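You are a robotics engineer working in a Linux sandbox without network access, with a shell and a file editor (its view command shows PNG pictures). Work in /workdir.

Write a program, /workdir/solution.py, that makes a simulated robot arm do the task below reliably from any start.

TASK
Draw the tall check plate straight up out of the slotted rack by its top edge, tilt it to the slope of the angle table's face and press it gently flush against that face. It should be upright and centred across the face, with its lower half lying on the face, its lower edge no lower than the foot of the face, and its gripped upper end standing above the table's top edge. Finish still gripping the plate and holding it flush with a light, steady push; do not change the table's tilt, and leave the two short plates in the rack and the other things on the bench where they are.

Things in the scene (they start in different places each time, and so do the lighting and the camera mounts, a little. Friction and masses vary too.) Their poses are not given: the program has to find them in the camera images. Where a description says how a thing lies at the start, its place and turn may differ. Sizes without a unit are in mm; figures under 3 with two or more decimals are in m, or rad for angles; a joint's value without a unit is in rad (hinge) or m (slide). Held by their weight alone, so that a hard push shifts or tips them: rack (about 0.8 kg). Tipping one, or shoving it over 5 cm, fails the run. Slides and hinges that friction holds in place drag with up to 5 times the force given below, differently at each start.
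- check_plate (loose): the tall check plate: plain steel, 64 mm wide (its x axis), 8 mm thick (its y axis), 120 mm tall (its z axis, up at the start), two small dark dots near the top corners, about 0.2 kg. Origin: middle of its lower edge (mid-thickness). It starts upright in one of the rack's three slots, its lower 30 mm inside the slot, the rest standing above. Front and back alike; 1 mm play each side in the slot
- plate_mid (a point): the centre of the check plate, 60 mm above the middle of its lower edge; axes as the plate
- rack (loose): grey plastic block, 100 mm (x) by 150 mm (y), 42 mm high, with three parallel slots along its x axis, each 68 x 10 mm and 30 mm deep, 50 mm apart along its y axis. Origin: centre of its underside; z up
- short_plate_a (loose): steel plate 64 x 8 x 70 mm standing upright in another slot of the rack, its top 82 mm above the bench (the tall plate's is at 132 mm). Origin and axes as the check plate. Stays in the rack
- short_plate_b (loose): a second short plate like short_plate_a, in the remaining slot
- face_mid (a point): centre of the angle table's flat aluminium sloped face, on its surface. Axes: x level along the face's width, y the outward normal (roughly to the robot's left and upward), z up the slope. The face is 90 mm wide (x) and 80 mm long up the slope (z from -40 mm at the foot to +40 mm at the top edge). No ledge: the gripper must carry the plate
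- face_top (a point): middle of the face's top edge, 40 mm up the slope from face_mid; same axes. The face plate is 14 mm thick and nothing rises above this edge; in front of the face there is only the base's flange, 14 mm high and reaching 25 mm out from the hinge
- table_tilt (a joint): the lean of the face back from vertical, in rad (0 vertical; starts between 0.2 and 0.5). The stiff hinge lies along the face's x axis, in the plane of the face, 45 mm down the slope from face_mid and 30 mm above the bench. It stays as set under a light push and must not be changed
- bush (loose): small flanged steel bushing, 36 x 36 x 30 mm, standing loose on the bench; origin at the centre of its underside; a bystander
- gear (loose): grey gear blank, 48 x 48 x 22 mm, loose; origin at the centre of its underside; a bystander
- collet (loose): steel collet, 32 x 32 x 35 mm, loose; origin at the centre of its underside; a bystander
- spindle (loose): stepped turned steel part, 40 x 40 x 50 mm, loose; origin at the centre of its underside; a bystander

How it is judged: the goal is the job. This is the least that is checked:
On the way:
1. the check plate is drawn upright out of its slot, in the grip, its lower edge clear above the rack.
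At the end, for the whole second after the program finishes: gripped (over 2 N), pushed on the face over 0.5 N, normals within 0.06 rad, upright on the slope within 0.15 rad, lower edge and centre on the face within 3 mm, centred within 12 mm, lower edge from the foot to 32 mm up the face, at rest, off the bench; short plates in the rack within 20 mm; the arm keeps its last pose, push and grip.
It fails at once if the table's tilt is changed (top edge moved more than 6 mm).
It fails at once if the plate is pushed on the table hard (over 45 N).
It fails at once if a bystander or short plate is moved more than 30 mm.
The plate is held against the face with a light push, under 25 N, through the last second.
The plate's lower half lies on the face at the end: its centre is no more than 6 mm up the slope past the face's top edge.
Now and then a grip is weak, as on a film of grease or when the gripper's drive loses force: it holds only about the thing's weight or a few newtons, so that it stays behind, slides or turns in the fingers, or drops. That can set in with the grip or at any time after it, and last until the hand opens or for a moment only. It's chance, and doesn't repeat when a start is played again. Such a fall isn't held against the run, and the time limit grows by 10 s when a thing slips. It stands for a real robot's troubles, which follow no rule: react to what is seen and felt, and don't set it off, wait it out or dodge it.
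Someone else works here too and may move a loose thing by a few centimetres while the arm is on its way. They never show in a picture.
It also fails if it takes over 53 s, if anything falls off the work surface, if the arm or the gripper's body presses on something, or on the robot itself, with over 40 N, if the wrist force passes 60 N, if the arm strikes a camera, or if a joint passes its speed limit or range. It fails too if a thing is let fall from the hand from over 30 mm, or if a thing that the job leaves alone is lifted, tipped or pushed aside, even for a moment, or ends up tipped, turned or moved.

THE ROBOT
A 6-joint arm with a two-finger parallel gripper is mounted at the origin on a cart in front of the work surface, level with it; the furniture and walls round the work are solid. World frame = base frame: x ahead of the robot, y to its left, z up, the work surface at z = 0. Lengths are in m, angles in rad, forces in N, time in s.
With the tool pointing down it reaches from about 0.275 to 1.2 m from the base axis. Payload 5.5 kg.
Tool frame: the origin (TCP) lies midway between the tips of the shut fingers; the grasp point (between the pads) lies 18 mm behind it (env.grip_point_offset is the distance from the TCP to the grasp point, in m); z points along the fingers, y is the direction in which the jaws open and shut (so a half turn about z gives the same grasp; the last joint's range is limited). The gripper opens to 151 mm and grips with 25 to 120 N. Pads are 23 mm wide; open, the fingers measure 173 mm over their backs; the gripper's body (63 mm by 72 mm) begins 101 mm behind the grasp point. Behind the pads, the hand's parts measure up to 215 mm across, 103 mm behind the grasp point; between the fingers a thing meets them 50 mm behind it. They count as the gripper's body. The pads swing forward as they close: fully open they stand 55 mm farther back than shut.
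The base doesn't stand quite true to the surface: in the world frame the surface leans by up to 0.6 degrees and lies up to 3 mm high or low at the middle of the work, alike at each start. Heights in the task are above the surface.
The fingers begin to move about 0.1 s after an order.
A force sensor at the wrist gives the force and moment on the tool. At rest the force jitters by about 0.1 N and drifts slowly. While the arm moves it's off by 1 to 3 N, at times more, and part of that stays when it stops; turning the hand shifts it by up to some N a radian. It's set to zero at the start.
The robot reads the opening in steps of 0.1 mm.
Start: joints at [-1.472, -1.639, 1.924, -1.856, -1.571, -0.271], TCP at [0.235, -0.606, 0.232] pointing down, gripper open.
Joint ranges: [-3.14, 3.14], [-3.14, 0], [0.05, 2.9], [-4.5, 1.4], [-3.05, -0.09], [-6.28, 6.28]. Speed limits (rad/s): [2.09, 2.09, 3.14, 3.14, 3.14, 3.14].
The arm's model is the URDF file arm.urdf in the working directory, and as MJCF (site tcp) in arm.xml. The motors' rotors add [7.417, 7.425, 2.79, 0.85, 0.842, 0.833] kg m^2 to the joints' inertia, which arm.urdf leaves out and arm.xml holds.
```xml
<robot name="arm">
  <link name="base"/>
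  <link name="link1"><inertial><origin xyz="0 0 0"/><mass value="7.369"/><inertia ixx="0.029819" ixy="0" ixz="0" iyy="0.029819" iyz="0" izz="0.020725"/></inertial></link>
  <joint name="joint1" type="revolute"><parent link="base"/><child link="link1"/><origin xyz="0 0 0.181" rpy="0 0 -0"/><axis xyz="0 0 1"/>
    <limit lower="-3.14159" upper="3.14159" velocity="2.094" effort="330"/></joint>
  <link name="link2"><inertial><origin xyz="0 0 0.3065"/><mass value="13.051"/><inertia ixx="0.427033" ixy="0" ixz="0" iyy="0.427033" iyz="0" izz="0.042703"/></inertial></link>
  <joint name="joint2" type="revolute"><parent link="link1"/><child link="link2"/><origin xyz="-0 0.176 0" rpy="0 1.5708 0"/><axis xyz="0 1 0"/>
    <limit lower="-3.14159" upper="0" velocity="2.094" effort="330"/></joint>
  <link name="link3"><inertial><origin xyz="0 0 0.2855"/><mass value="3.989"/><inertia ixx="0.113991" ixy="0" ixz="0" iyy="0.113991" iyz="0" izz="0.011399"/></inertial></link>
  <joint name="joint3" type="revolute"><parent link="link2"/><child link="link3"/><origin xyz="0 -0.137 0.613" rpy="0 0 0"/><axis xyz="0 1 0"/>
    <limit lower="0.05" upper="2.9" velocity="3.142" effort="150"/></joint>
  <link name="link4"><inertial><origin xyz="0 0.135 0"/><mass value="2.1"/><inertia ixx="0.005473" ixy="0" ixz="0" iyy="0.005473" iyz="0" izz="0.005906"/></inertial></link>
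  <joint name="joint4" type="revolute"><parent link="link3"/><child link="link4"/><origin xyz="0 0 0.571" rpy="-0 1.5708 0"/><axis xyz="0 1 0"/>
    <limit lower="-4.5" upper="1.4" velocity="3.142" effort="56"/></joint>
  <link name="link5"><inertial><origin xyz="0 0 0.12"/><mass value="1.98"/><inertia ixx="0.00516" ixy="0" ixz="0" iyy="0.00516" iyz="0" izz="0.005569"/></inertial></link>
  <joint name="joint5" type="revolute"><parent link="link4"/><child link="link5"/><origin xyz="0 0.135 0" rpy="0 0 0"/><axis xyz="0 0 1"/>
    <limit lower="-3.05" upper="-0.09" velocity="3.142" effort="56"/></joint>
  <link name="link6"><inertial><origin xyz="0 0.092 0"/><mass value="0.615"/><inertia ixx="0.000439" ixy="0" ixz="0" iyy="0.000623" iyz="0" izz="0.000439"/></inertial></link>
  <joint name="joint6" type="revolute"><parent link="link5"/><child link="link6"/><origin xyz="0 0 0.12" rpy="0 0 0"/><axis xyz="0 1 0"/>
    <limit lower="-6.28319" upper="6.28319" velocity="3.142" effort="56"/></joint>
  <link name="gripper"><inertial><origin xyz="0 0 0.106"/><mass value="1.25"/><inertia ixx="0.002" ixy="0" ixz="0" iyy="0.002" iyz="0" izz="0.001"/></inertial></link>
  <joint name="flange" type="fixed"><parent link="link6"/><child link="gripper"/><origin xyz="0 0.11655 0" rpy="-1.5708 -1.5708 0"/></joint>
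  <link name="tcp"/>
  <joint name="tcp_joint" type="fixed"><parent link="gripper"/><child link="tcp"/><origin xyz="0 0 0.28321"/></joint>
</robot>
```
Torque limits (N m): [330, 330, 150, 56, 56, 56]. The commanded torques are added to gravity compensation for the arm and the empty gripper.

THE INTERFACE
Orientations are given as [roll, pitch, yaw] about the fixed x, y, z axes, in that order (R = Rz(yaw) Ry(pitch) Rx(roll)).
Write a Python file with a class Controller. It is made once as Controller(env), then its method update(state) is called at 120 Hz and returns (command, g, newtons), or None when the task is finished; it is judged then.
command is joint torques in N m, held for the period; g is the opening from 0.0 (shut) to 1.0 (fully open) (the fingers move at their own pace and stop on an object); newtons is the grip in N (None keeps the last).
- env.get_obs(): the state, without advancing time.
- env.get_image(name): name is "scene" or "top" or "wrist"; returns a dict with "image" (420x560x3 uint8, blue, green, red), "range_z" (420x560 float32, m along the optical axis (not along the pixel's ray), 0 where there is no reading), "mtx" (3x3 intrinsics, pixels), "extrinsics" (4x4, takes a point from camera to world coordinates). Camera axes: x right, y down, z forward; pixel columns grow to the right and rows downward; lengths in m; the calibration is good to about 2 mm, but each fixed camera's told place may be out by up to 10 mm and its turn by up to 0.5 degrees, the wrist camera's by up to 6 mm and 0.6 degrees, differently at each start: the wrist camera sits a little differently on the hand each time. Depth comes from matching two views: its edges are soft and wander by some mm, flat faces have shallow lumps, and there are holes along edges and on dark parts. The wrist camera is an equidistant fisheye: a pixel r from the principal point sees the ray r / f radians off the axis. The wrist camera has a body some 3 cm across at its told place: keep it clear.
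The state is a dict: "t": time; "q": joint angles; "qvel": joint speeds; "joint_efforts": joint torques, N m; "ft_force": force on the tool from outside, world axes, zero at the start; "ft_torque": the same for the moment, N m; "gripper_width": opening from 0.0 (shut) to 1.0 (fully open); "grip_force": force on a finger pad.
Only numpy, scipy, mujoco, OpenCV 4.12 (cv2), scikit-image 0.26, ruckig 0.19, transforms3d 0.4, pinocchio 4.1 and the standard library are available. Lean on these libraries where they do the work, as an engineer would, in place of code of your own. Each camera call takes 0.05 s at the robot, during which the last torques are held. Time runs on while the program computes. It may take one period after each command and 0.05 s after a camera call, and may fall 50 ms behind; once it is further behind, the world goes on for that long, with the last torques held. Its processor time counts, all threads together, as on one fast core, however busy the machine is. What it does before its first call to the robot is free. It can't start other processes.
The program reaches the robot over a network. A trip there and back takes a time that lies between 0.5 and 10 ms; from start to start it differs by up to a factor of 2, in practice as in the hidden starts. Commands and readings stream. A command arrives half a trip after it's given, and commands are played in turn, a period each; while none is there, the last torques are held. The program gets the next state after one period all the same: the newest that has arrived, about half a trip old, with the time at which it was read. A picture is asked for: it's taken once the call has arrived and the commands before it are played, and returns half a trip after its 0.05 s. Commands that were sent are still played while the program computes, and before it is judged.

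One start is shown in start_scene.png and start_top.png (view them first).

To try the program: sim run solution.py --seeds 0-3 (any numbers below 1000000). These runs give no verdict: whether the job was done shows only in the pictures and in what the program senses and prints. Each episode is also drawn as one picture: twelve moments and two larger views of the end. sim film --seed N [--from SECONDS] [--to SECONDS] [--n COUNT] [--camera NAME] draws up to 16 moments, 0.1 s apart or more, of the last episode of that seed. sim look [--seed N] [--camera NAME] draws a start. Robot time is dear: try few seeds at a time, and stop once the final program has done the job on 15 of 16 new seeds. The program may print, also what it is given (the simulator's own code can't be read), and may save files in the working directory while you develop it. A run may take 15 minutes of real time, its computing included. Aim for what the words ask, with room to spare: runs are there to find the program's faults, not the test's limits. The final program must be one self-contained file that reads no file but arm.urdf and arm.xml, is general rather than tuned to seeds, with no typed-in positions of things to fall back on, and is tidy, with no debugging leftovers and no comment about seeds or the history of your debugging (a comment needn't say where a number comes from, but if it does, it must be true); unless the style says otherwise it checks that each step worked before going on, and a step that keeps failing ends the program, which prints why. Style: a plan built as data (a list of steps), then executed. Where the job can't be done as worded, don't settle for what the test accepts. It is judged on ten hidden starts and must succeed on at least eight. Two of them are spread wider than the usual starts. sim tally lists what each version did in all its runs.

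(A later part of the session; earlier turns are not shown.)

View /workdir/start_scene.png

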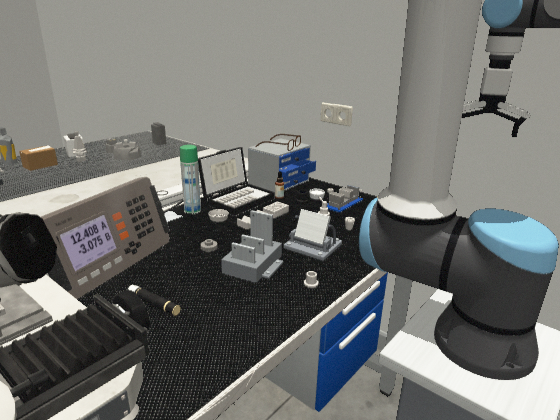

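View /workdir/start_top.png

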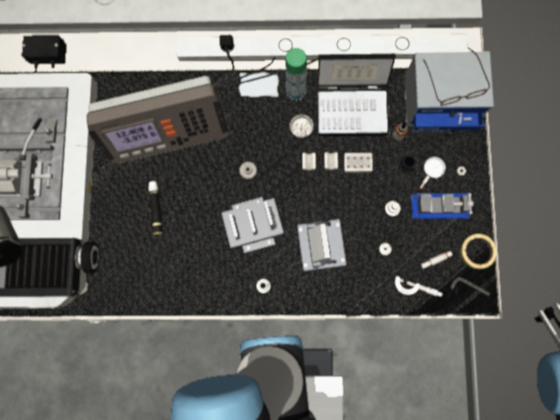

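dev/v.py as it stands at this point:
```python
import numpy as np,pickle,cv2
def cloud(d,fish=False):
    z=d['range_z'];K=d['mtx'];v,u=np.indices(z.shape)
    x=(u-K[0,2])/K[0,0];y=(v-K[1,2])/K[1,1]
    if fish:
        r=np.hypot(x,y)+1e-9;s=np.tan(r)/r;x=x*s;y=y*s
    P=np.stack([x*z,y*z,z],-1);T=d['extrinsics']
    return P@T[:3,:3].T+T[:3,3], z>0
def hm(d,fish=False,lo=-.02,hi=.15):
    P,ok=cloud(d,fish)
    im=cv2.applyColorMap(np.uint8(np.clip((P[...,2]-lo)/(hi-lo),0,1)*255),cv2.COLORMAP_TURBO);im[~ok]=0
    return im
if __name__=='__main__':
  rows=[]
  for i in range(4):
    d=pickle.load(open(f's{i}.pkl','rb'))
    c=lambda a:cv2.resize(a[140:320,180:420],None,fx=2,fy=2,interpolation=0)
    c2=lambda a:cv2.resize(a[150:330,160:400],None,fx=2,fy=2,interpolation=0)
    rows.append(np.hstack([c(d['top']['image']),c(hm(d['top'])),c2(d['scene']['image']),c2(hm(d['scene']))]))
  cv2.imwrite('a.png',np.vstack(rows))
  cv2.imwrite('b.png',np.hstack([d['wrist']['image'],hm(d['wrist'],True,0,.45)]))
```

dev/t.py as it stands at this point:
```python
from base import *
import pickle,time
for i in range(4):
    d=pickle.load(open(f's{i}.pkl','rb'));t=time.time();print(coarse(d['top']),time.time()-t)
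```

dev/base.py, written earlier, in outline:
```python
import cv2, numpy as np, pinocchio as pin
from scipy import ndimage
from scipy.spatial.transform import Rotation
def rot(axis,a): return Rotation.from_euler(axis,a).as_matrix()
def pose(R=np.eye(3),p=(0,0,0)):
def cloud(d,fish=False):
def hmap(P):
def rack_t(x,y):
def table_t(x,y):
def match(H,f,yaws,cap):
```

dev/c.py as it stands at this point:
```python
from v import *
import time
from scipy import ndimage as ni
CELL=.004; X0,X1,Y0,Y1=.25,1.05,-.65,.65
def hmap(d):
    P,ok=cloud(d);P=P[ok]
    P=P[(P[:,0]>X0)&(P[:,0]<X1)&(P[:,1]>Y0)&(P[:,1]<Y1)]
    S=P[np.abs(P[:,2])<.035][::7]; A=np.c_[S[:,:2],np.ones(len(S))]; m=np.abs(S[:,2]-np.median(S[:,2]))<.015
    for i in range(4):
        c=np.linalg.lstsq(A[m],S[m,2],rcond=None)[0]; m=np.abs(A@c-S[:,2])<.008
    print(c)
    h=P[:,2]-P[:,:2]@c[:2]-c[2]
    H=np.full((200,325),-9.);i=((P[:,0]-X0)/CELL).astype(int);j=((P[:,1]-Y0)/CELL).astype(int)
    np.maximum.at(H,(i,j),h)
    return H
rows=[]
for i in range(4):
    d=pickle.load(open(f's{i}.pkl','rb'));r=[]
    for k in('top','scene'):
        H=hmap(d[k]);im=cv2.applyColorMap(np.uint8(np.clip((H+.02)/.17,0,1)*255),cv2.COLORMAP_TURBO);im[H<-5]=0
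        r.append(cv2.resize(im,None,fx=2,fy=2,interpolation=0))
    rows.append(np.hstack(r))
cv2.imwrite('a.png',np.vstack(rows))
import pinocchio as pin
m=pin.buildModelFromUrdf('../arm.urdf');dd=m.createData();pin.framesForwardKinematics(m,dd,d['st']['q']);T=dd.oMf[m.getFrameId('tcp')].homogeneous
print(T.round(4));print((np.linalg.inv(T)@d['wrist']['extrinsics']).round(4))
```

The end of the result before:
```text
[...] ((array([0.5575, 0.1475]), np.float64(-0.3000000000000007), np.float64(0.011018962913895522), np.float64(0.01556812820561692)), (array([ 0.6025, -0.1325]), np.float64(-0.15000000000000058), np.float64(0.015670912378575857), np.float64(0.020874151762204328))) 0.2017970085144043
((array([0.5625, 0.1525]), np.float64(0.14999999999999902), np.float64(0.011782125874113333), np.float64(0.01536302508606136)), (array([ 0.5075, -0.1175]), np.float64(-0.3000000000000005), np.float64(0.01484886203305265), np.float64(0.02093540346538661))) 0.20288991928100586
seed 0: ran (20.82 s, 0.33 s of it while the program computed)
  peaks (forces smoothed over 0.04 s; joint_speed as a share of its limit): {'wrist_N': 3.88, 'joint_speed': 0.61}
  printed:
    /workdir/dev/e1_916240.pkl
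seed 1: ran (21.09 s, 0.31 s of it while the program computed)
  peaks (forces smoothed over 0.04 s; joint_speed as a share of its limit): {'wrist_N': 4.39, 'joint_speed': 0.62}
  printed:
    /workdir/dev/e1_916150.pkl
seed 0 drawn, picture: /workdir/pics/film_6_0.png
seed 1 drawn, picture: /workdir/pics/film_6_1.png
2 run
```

```bash
cd /workdir/dev; mv e1_916240.pkl e1_0.pkl; mv e1_916150.pkl e1_1.pkl; cat > plot.py <<'E'
import numpy as np,cv2
COL=[(0,0,220),(0,160,0),(220,0,0),(0,160,200),(200,0,200),(160,160,0)]
def plot(t,Y,name,W=1500,H=210,dots=False):
    Y=np.asarray(Y,float).reshape(len(t),-1);t=np.asarray(t);im=np.full((H,W,3),255,np.uint8);lo,hi=np.nanmin(Y),np.nanmax(Y)+1e-12
    X=lambda t:60+(t-tm)/(tM-tm)*(W-70);tm,tM=t.min(),t.max();f=lambda y:H-15-(y-lo)/(hi-lo)*(H-30)
    for y in np.linspace(lo,hi,5):
        cv2.line(im,(60,int(f(y))),(W,int(f(y))),(225,)*3);cv2.putText(im,'%.3g'%y,(0,int(f(y))),0,.4,0)
    if lo<0<hi:cv2.line(im,(60,int(f(0))),(W,int(f(0))),(120,)*3)
    for x in np.linspace(tm,tM,11):cv2.putText(im,'%.2f'%x,(int(X(x))-10,H-2),0,.35,0)
    for k in range(Y.shape[1]):
        p=np.int32(np.c_[X(t),f(Y[:,k])])
        if dots:
            for a in p:cv2.circle(im,tuple(map(int,a)),1,COL[k%6])
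        else:cv2.polylines(im,[p],False,COL[k%6])
    cv2.putText(im,name,(70,14),0,.5,0);return im
E
cat > t.py <<'E'
from v import *
from plot import *
pics,log=pickle.load(open('e1_0.pkl','rb'))
n=['t0','t1','t2','r0','r1','r2','r3','r5']
a=[np.hstack([pics[k+'_wrist']['image'],hm(pics[k+'_wrist'],True)]) for k in n]
cv2.imwrite('a.png',np.vstack([np.hstack(a[i:i+2]) for i in range(0,8,2)]))
L={k:np.array([l[k] for l in log]) for k in log[0]};t=L['t']
cv2.imwrite('b.png',np.vstack([plot(t,(L['qr']-L['q'])*1e3,'err'),plot(t,L['qvel'],'v'),plot(t,L['ft_force'],'f'),plot(t,L['ft_torque'],'m'),plot(t,L['gripper_width'],'g'),plot(t[1:],np.minimum(np.diff(t),.1),'dt')]))
import pinocchio as pin
from scipy.signal import savgol_filter as sg
m=pin.buildModelFromUrdf('../arm.urdf');m.armature=np.array([7.417,7.425,2.79,.85,.842,.833]);m.gravity.setZero();d=m.createData()
acc=sg(L['qvel'],9,2,deriv=1,delta=1/120,axis=0)
r=np.roll(sg(L['tau'],9,2,axis=0),1,0)-np.array([pin.rnea(m,d,*x).copy() for x in zip(L['q'],L['qvel'],acc)])
a=[plot(L['qvel'][:,j],r[:,j],str(j),700,330,True) for j in range(6)]
cv2.imwrite('c.png',np.vstack([np.hstack(a[i:i+2]) for i in range(0,6,2)]))
print(L['q'][5:40].std(0),L['qvel'][5:40].std(0),L['ft_force'][5:40].std(0),L['ft_torque'][5:40].std(0))
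E
python t.py
```

View /workdir/dev/a.png

View /workdir/dev/b.png

View /workdir/dev/c.png

```text
[1.50150028e-05 1.22420795e-05 1.59036088e-05 1.58800771e-05
 1.38410052e-05 1.76496803e-05] [0.00057068 0.00038577 0.00072892 0.00058277 0.00060307 0.00061813] [0.0594781  0.07622198 0.0932162 ] [0.00728459 0.00896494 0.00410662]
```

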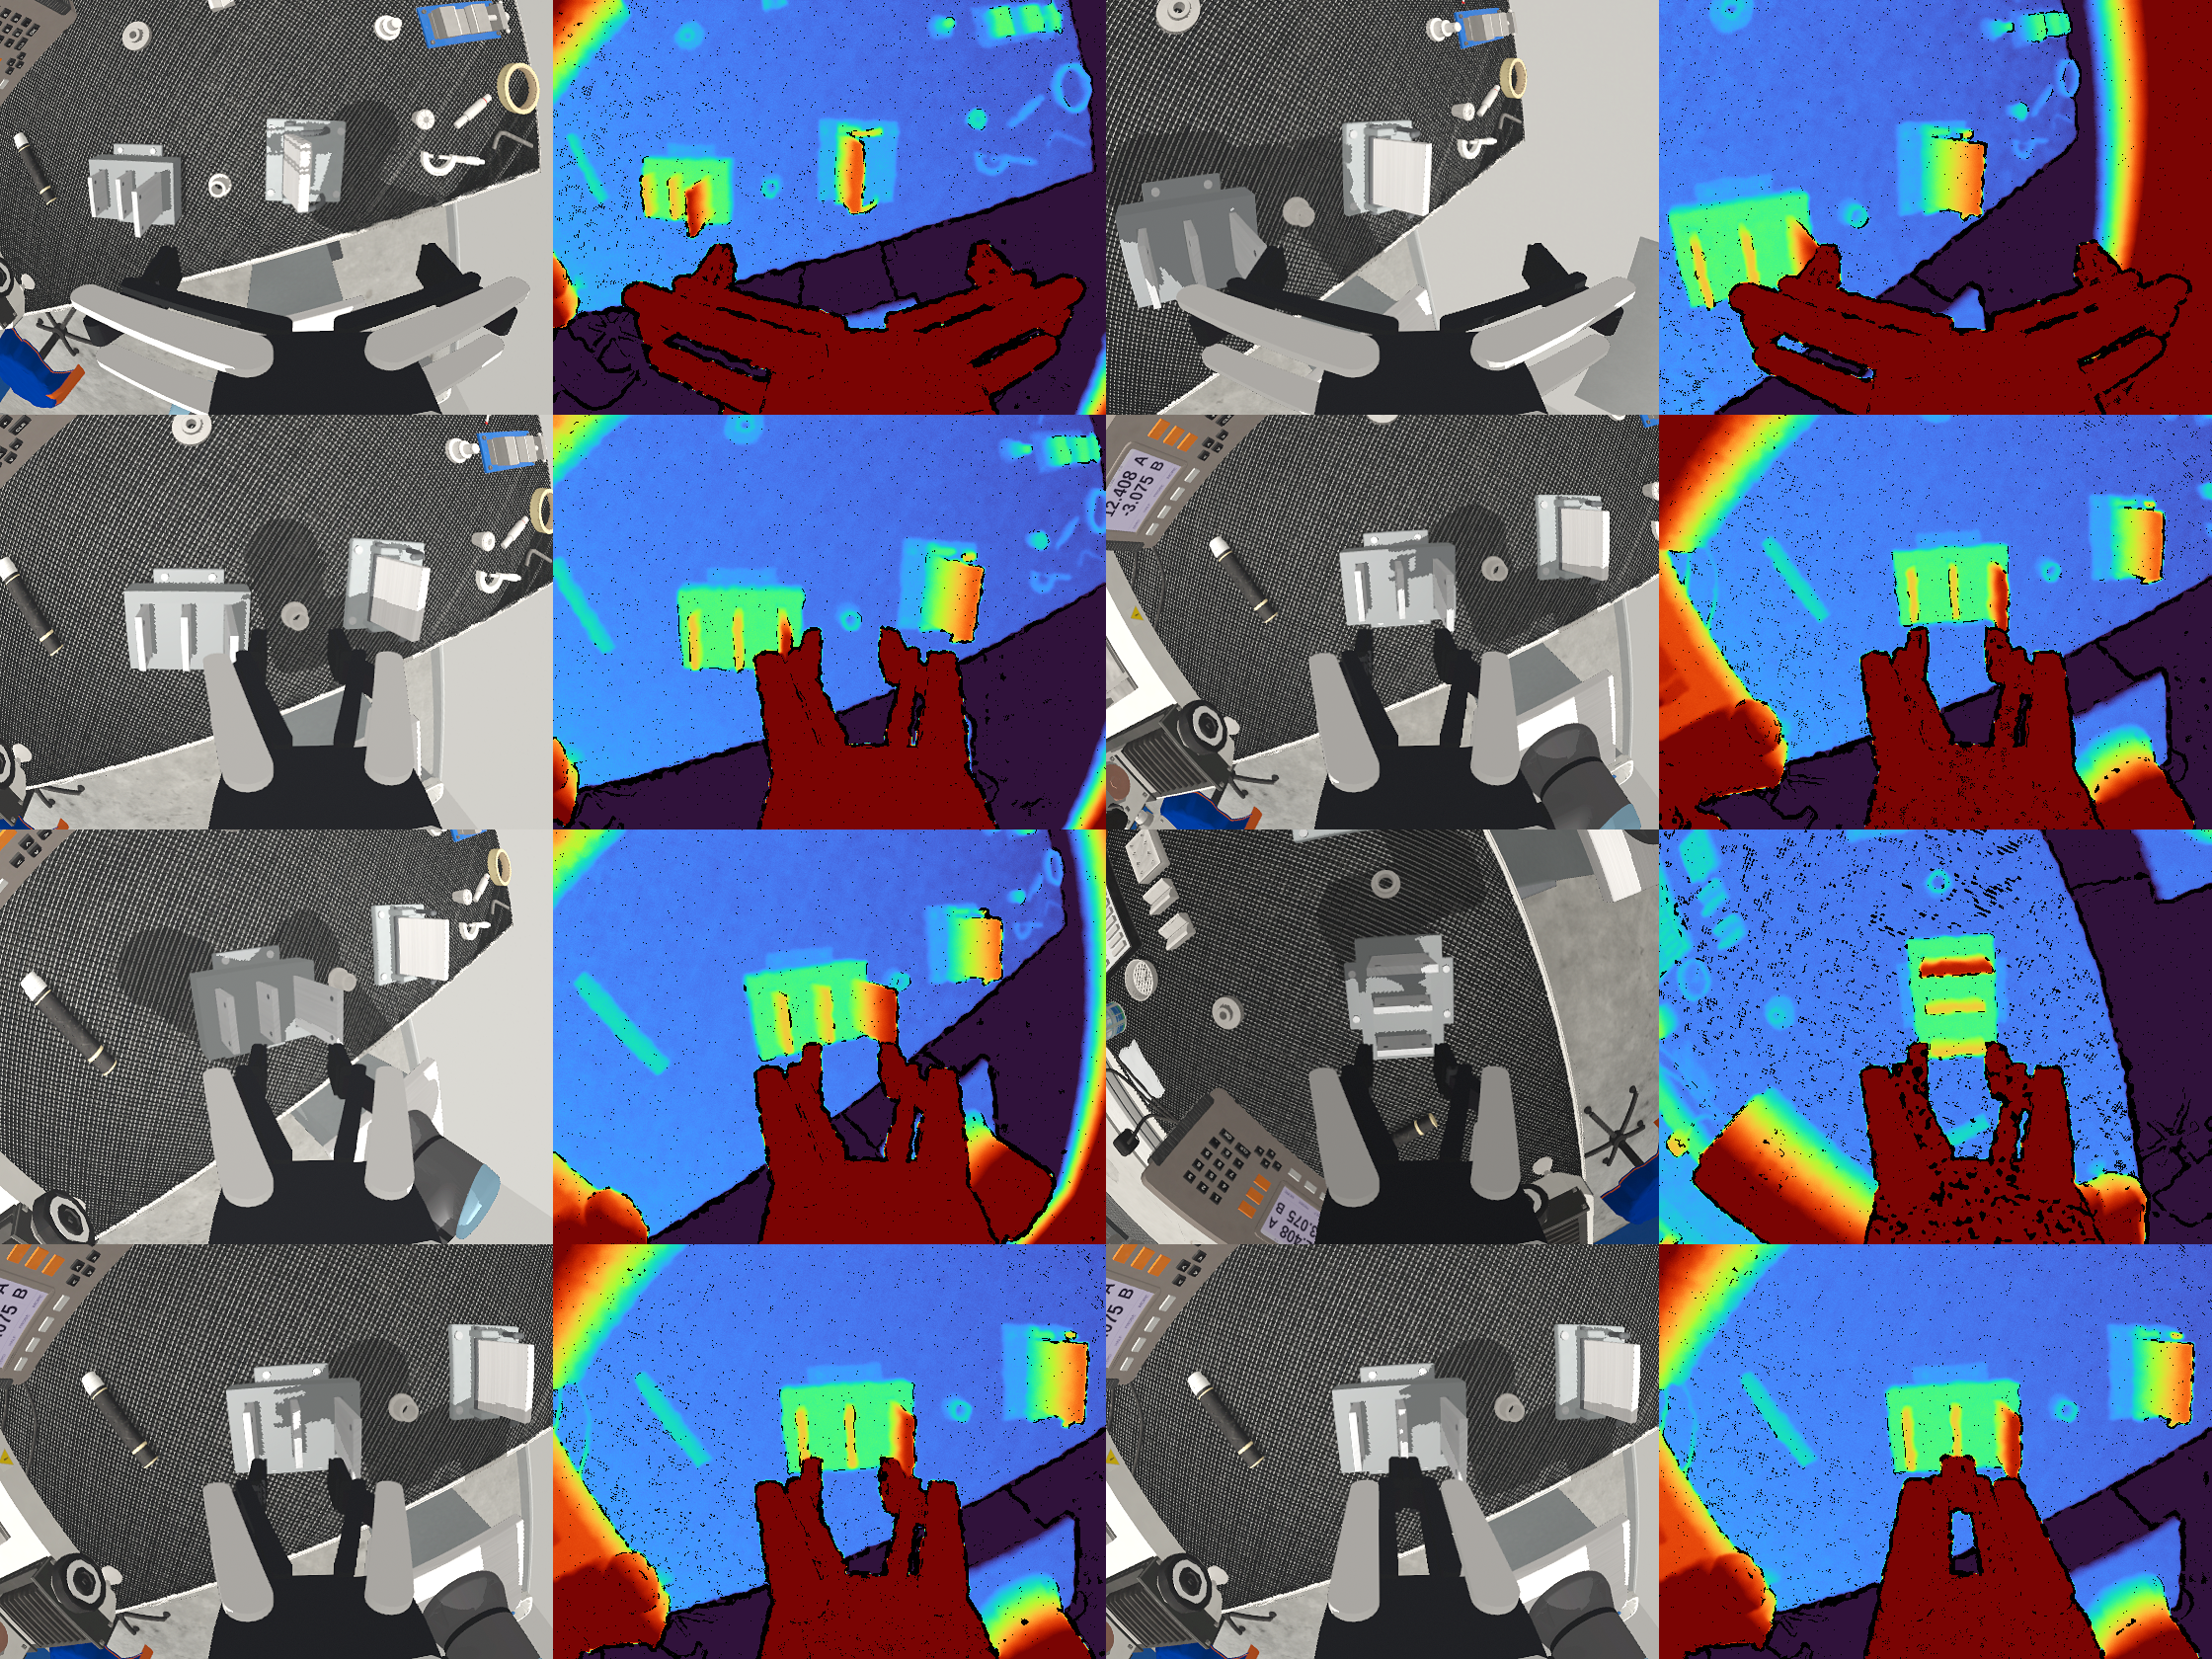

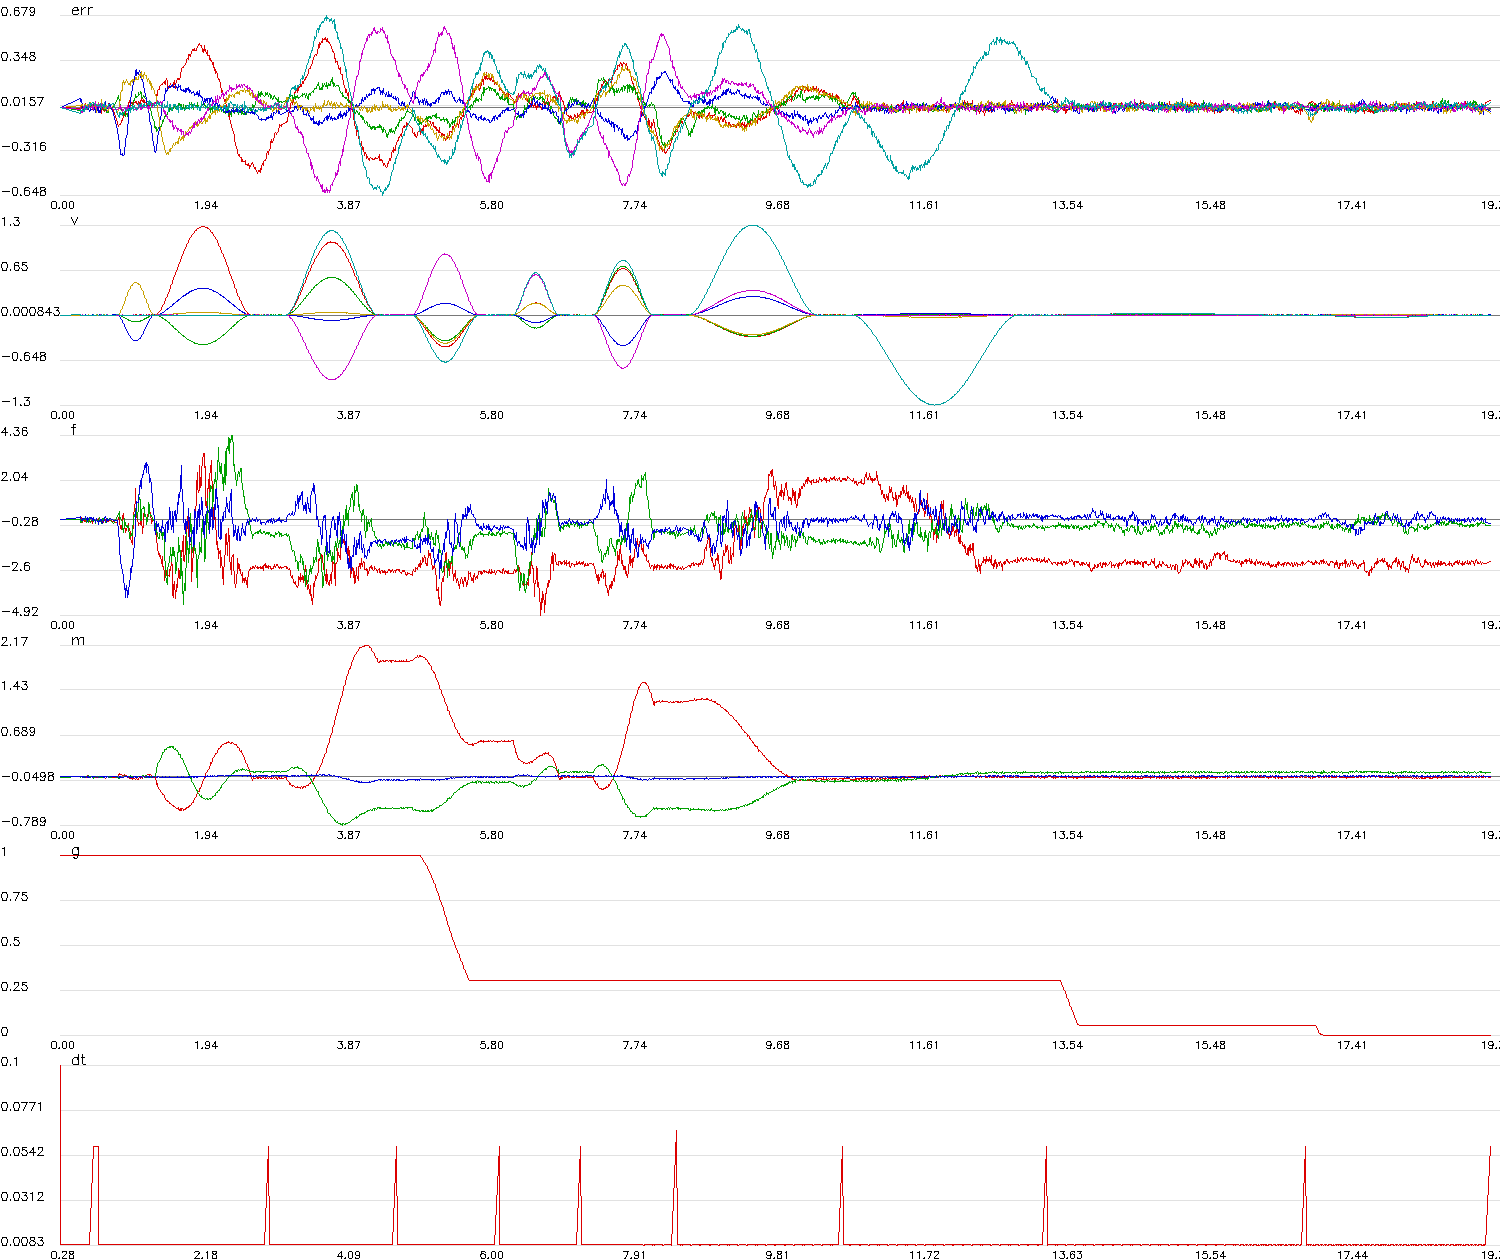

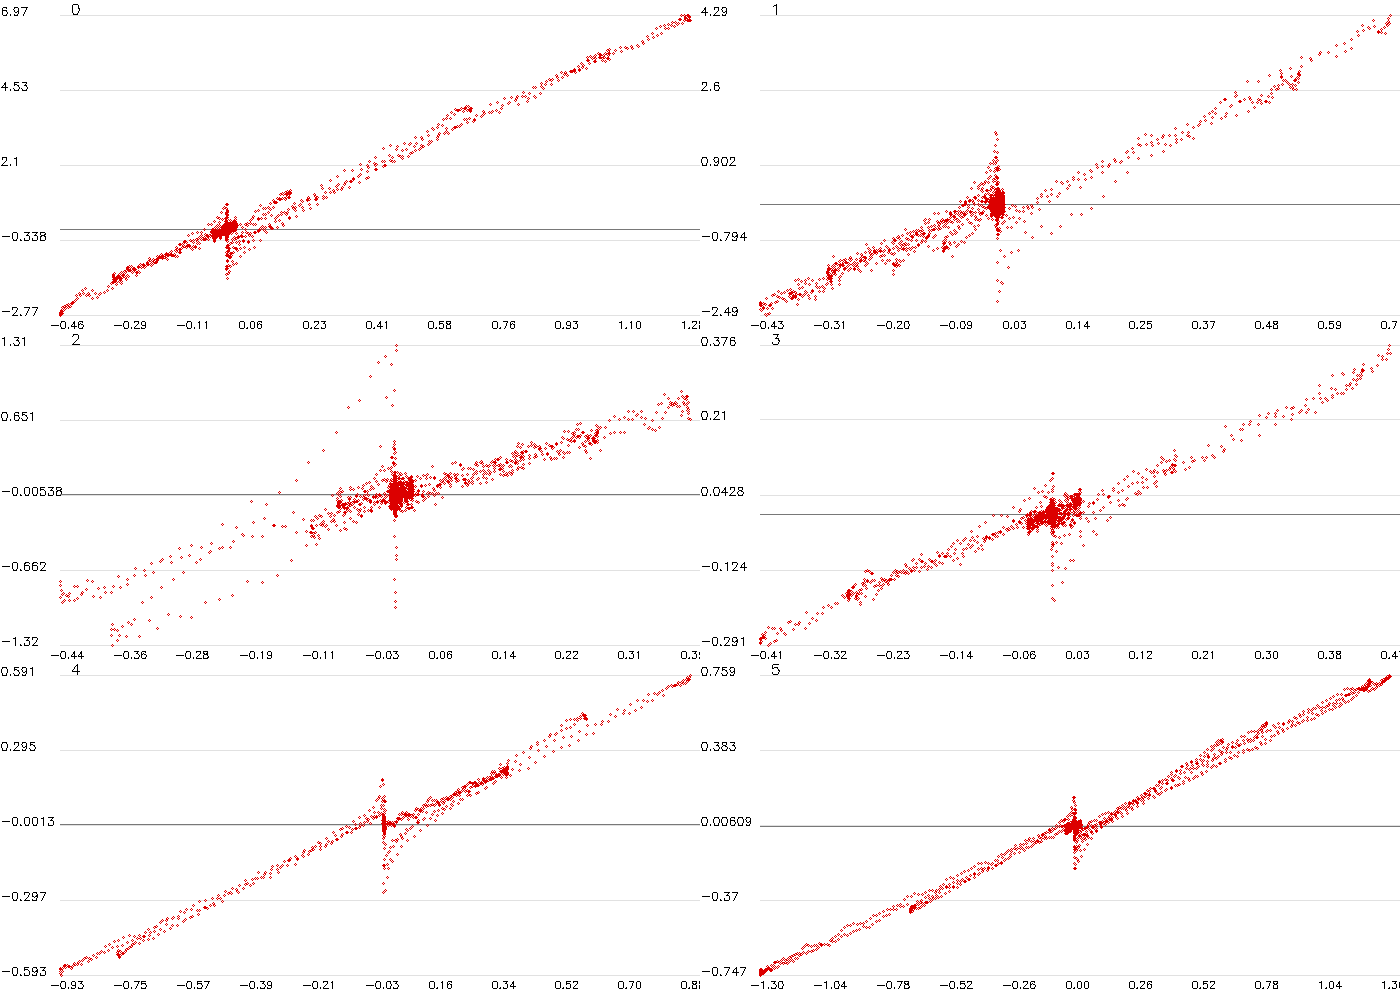

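```bash
cd /workdir/dev; cat > t.py <<'E'
from base import *
import pickle,v
from plot import *
np.set_printoptions(precision=4,suppress=True,linewidth=170)
def plane(P):
    c=P.mean(0);n=np.linalg.eigh(np.cov(P.T))[1][:,0];return c,n*np.sign(n[2])
ims=[]
for s in (0,1):
    pics,log=pickle.load(open(f'e1_{s}.pkl','rb'));pr,ar,pt,at=pics['coarse'];print(pics['coarse'])
    L={k:np.array([l[k] for l in log]) for k in log[0]}
    for k in ['t0','t1','t2','r0','r1','r2','r3','r4','r5']:
        d=pics[k+'_wrist'];P=cloud(d,True)
        B=P[(abs(P[:,2])<.015)&(np.linalg.norm(P[:,:2]-(pt if k[0]=='t' else pr),axis=1)<.2)]
        b=B
        for tol in(.005,.003,.002):
            c,n=plane(b);b=B[abs((B-c)@n)<tol]
        h=(P-c)@n;print(k,'bench',n[:2],'z@.5,0 %.4f'%(c[2]-(n[:2]@([.5,0]-c[:2]))),'sd %.4f'%((b-c)@n).std(),end=' ')
        Q=(P-[*pt,0])@rot('z',at);m=(abs(Q[:,0])<.08)&(abs(Q[:,1])<.06)&(h>.04)&(h<.125)
        if k in('t1','t2','r0','r3','r5') and m.sum()>300:
            F=P[m];f=P[m&(abs(Q[:,0])<.025)&(h<.095)&(h>.05)]
            for i in range(4):
                fc,fn=plane(f);fn*=np.sign(fn[1]);x=np.cross(fn,n);x/=np.linalg.norm(x);z=np.cross(x,fn)
                fc=fc+z*((.03-(fc-c)@n)/(z@n)+.045);l=(F-fc)@np.c_[x,fn,z];on=abs(l[:,1])<.003
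                lo,hi=np.percentile(l[on&(abs(l[:,2]-.005)<.025),0],[2,98]);fc+=x*(lo+hi)/2
                f=F[on&(abs(l[:,0]-(lo+hi)/2)<.036)&(abs(l[:,2])<.03)]
            print('face',fc,'yaw %.4f tilt %.4f w %.4f top %.4f sd %.4f'%(np.arctan2(x[1],x[0]),np.arcsin(fn@n),(hi-lo)/.96,np.percentile(l[on,2],99),((f-fc)@fn).std()),end='')
        m=(np.linalg.norm(P[:,:2]-pr,axis=1)<.11)
        if k[0]=='r':
            r=cv2.minAreaRect(np.float32(P[m&(abs(h-.042)<.003)][:,:2]*1000));print('\n     rack',np.r_[r[0],r[1],r[2]].round(1),np.median(h[m&(abs(h-.042)<.005)]).round(4),end='')
            p=P[m&(h>.115)&(h<.14)];e=np.linalg.eigh(np.cov(p[:,:2].T))[1][:,1];print(' plate',np.median(p,0),np.arctan(e[1]/e[0]).round(3),end='')
        print()
        if k=='r3':
            Tl=(P-d['T'][:3,3])@d['T'][:3,:3];Tl=Tl[(Tl[:,2]<.015)&(abs(Tl[:,1])<.08)&(abs(Tl[:,0])<.05)&(Tl[:,2]>-.14)]
            ims.append(np.hstack([plot(Tl[:,1],Tl[:,2],'yz',700,700,True),plot(Tl[:,0],Tl[:,2],'xz',700,700,True)]))
    for k in ['t0','t1','t2','r1','r5']:
        i=np.searchsorted(L['t'],pics[k+'_wrist']['st']['t']);print(L['tau'][i-20:i].mean(0))
    a,b=pics['r3_wrist'],pics['r5_wrist']
    if s==0:
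        cr=lambda a:cv2.resize(a[60:260,210:560],None,fx=3,fy=3,interpolation=0)
        cv2.imwrite('b.png',np.vstack([np.hstack([cr(a['image']),cr(cv2.applyColorMap(np.uint8(np.clip((a['range_z']-b['range_z'])/.003*128+128,0,255)),cv2.COLORMAP_TURBO))]),np.hstack([cr(v.hm(a,True)),cr(v.hm(b,True))])]))
cv2.imwrite('a.png',np.vstack(ims))
E
python t.py
```

View /workdir/dev/a.png

View /workdir/dev/b.png

```text
(array([0.5125, 0.1575]), np.float64(-0.4500000000000006), array([ 0.4725, -0.0975]), np.float64(-0.3000000000000005))
t0 bench [ 0.0047 -0.0183] z@.5,0 0.0066 sd 0.0009 
t1 bench [ 0.0034 -0.0157] z@.5,0 0.0043 sd 0.0009 face [ 0.4634 -0.0921  0.0767] yaw -0.3292 tilt 0.2335 w 0.0858 top 0.0392 sd 0.0008
t2 bench [ 0.004  -0.0173] z@.5,0 0.0043 sd 0.0009 face [ 0.4639 -0.0939  0.0764] yaw -0.3350 tilt 0.2532 w 0.0856 top 0.0403 sd 0.0009
r0 bench [ 0.0032 -0.0184] z@.5,0 0.0036 sd 0.0009 face [ 0.4631 -0.0926  0.0756] yaw -0.3313 tilt 0.2484 w 0.0862 top 0.0404 sd 0.0012
     rack [490.2 161.3 148.3 126.3  69.6] 0.0424 plate [0.4872 0.1096 0.1348] -0.496
r1 bench [ 0.0043 -0.017 ] z@.5,0 0.0031 sd 0.0009 
     rack [490.5 165.5 148.2 130.3  68.5] 0.0423 plate [0.489  0.1127 0.1312] -0.482
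r2 bench [-0.005  -0.0071] z@.5,0 0.0049 sd 0.0009 
     rack [502.7 162.6 157.8 136.1  63.9] 0.0424 plate [0.4876 0.1109 0.136 ] -0.525
r3 bench [ 0.0038 -0.0186] z@.5,0 0.0030 sd 0.0009 face [ 0.4633 -0.0931  0.0753] yaw -0.3333 tilt 0.2280 w 0.0847 top 0.0394 sd 0.0012
     rack [488.9 160.6 161.9 141.7  60.4] 0.0423 plate [0.4903 0.1089 0.1347] -0.488
r4 bench [ 0.0034 -0.0183] z@.5,0 0.0028 sd 0.0009 
     rack [489.1 156.6 161.8 124.5  66.2] 0.0424 plate [0.4881 0.1107 0.1342] -0.502
r5 bench [ 0.0036 -0.0186] z@.5,0 0.0030 sd 0.0009 face [ 0.4638 -0.0933  0.0752] yaw -0.3582 tilt 0.2361 w 0.0844 top 0.0397 sd 0.0012
     rack [493.4 157.8 153.1 117.   68. ] 0.0423 plate [0.4898 0.109  0.1347] -0.542
[ 0.0573 -0.0066  0.0061 -0.0012  0.0038  0.0013]
[ 0.0402  0.0073 -0.0143 -0.0004 -0.0012  0.0044]
[-0.008  -0.0335  0.0079  0.0006  0.0037 -0.0019]
[ 0.0362  0.0429  0.008   0.0028 -0.0044  0.0063]
[-0.0399  0.0159 -0.0019 -0.001   0.0012 -0.0018]
(array([0.4525, 0.3275]), np.float64(0.29999999999999893), array([ 0.5925, -0.1325]), np.float64(-0.3000000000000005))
t0 bench [ 0.0075 -0.0125] z@.5,0 0.0012 sd 0.0009 
t1 bench [ 0.0074 -0.0094] z@.5,0 -0.0027 sd 0.0009 face [ 0.5932 -0.1356  0.0678] yaw -0.1391 tilt 0.3409 w 0.0852 top 0.0401 sd 0.0009
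t2 bench [ 0.007  -0.0112] z@.5,0 -0.0004 sd 0.0009 face [ 0.5945 -0.1354  0.0696] yaw -0.1558 tilt 0.3532 w 0.0871 top 0.0413 sd 0.0010
r0 bench [ 0.0086 -0.0098] z@.5,0 -0.0005 sd 0.0009 
     rack [441.6 308.  122.2 150.4  20.9] 0.0429 plate [0.4569 0.3128 0.1335] 0.372
r1 bench [ 0.008  -0.0074] z@.5,0 -0.0018 sd 0.0009 
     rack [433.3 317.1 132.5 176.3  20.6] 0.0428 plate [0.456  0.3148 0.1285] 0.219
r2 bench [ 0.002  -0.0128] z@.5,0 -0.0012 sd 0.0009 
     rack [457.7 334.8 109.3 191.6  19.9] 0.0428 plate [0.4613 0.3104 0.1327] 0.327
r3 bench [ 0.0091 -0.0098] z@.5,0 -0.0005 sd 0.0009 
     rack [434.4 305.6 139.1 149.5  20.4] 0.0428 plate [0.4557 0.3132 0.1344] 0.296
r4 bench [ 0.0093 -0.0092] z@.5,0 -0.0004 sd 0.0009 
     rack [431.  302.4 149.  149.7  22. ] 0.0428 plate [0.4588 0.316  0.1342] 0.28
r5 bench [ 0.009  -0.0097] z@.5,0 -0.0005 sd 0.0009 
     rack [442.  314.2 121.6 162.1  18.5] 0.0428 plate [0.4603 0.3152 0.1344] 0.32
[ 0.04    0.0385  0.0009  0.0005 -0.0039  0.0009]
[ 0.03    0.0147  0.006  -0.0012 -0.0015  0.0044]
[ 0.0052 -0.0275 -0.0006 -0.0024  0.0014 -0.0017]
[ 0.034   0.0088 -0.0075  0.0008 -0.005   0.0034]
[-0.0107 -0.0171 -0.0162 -0.0027  0.0031  0.001 ]
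```

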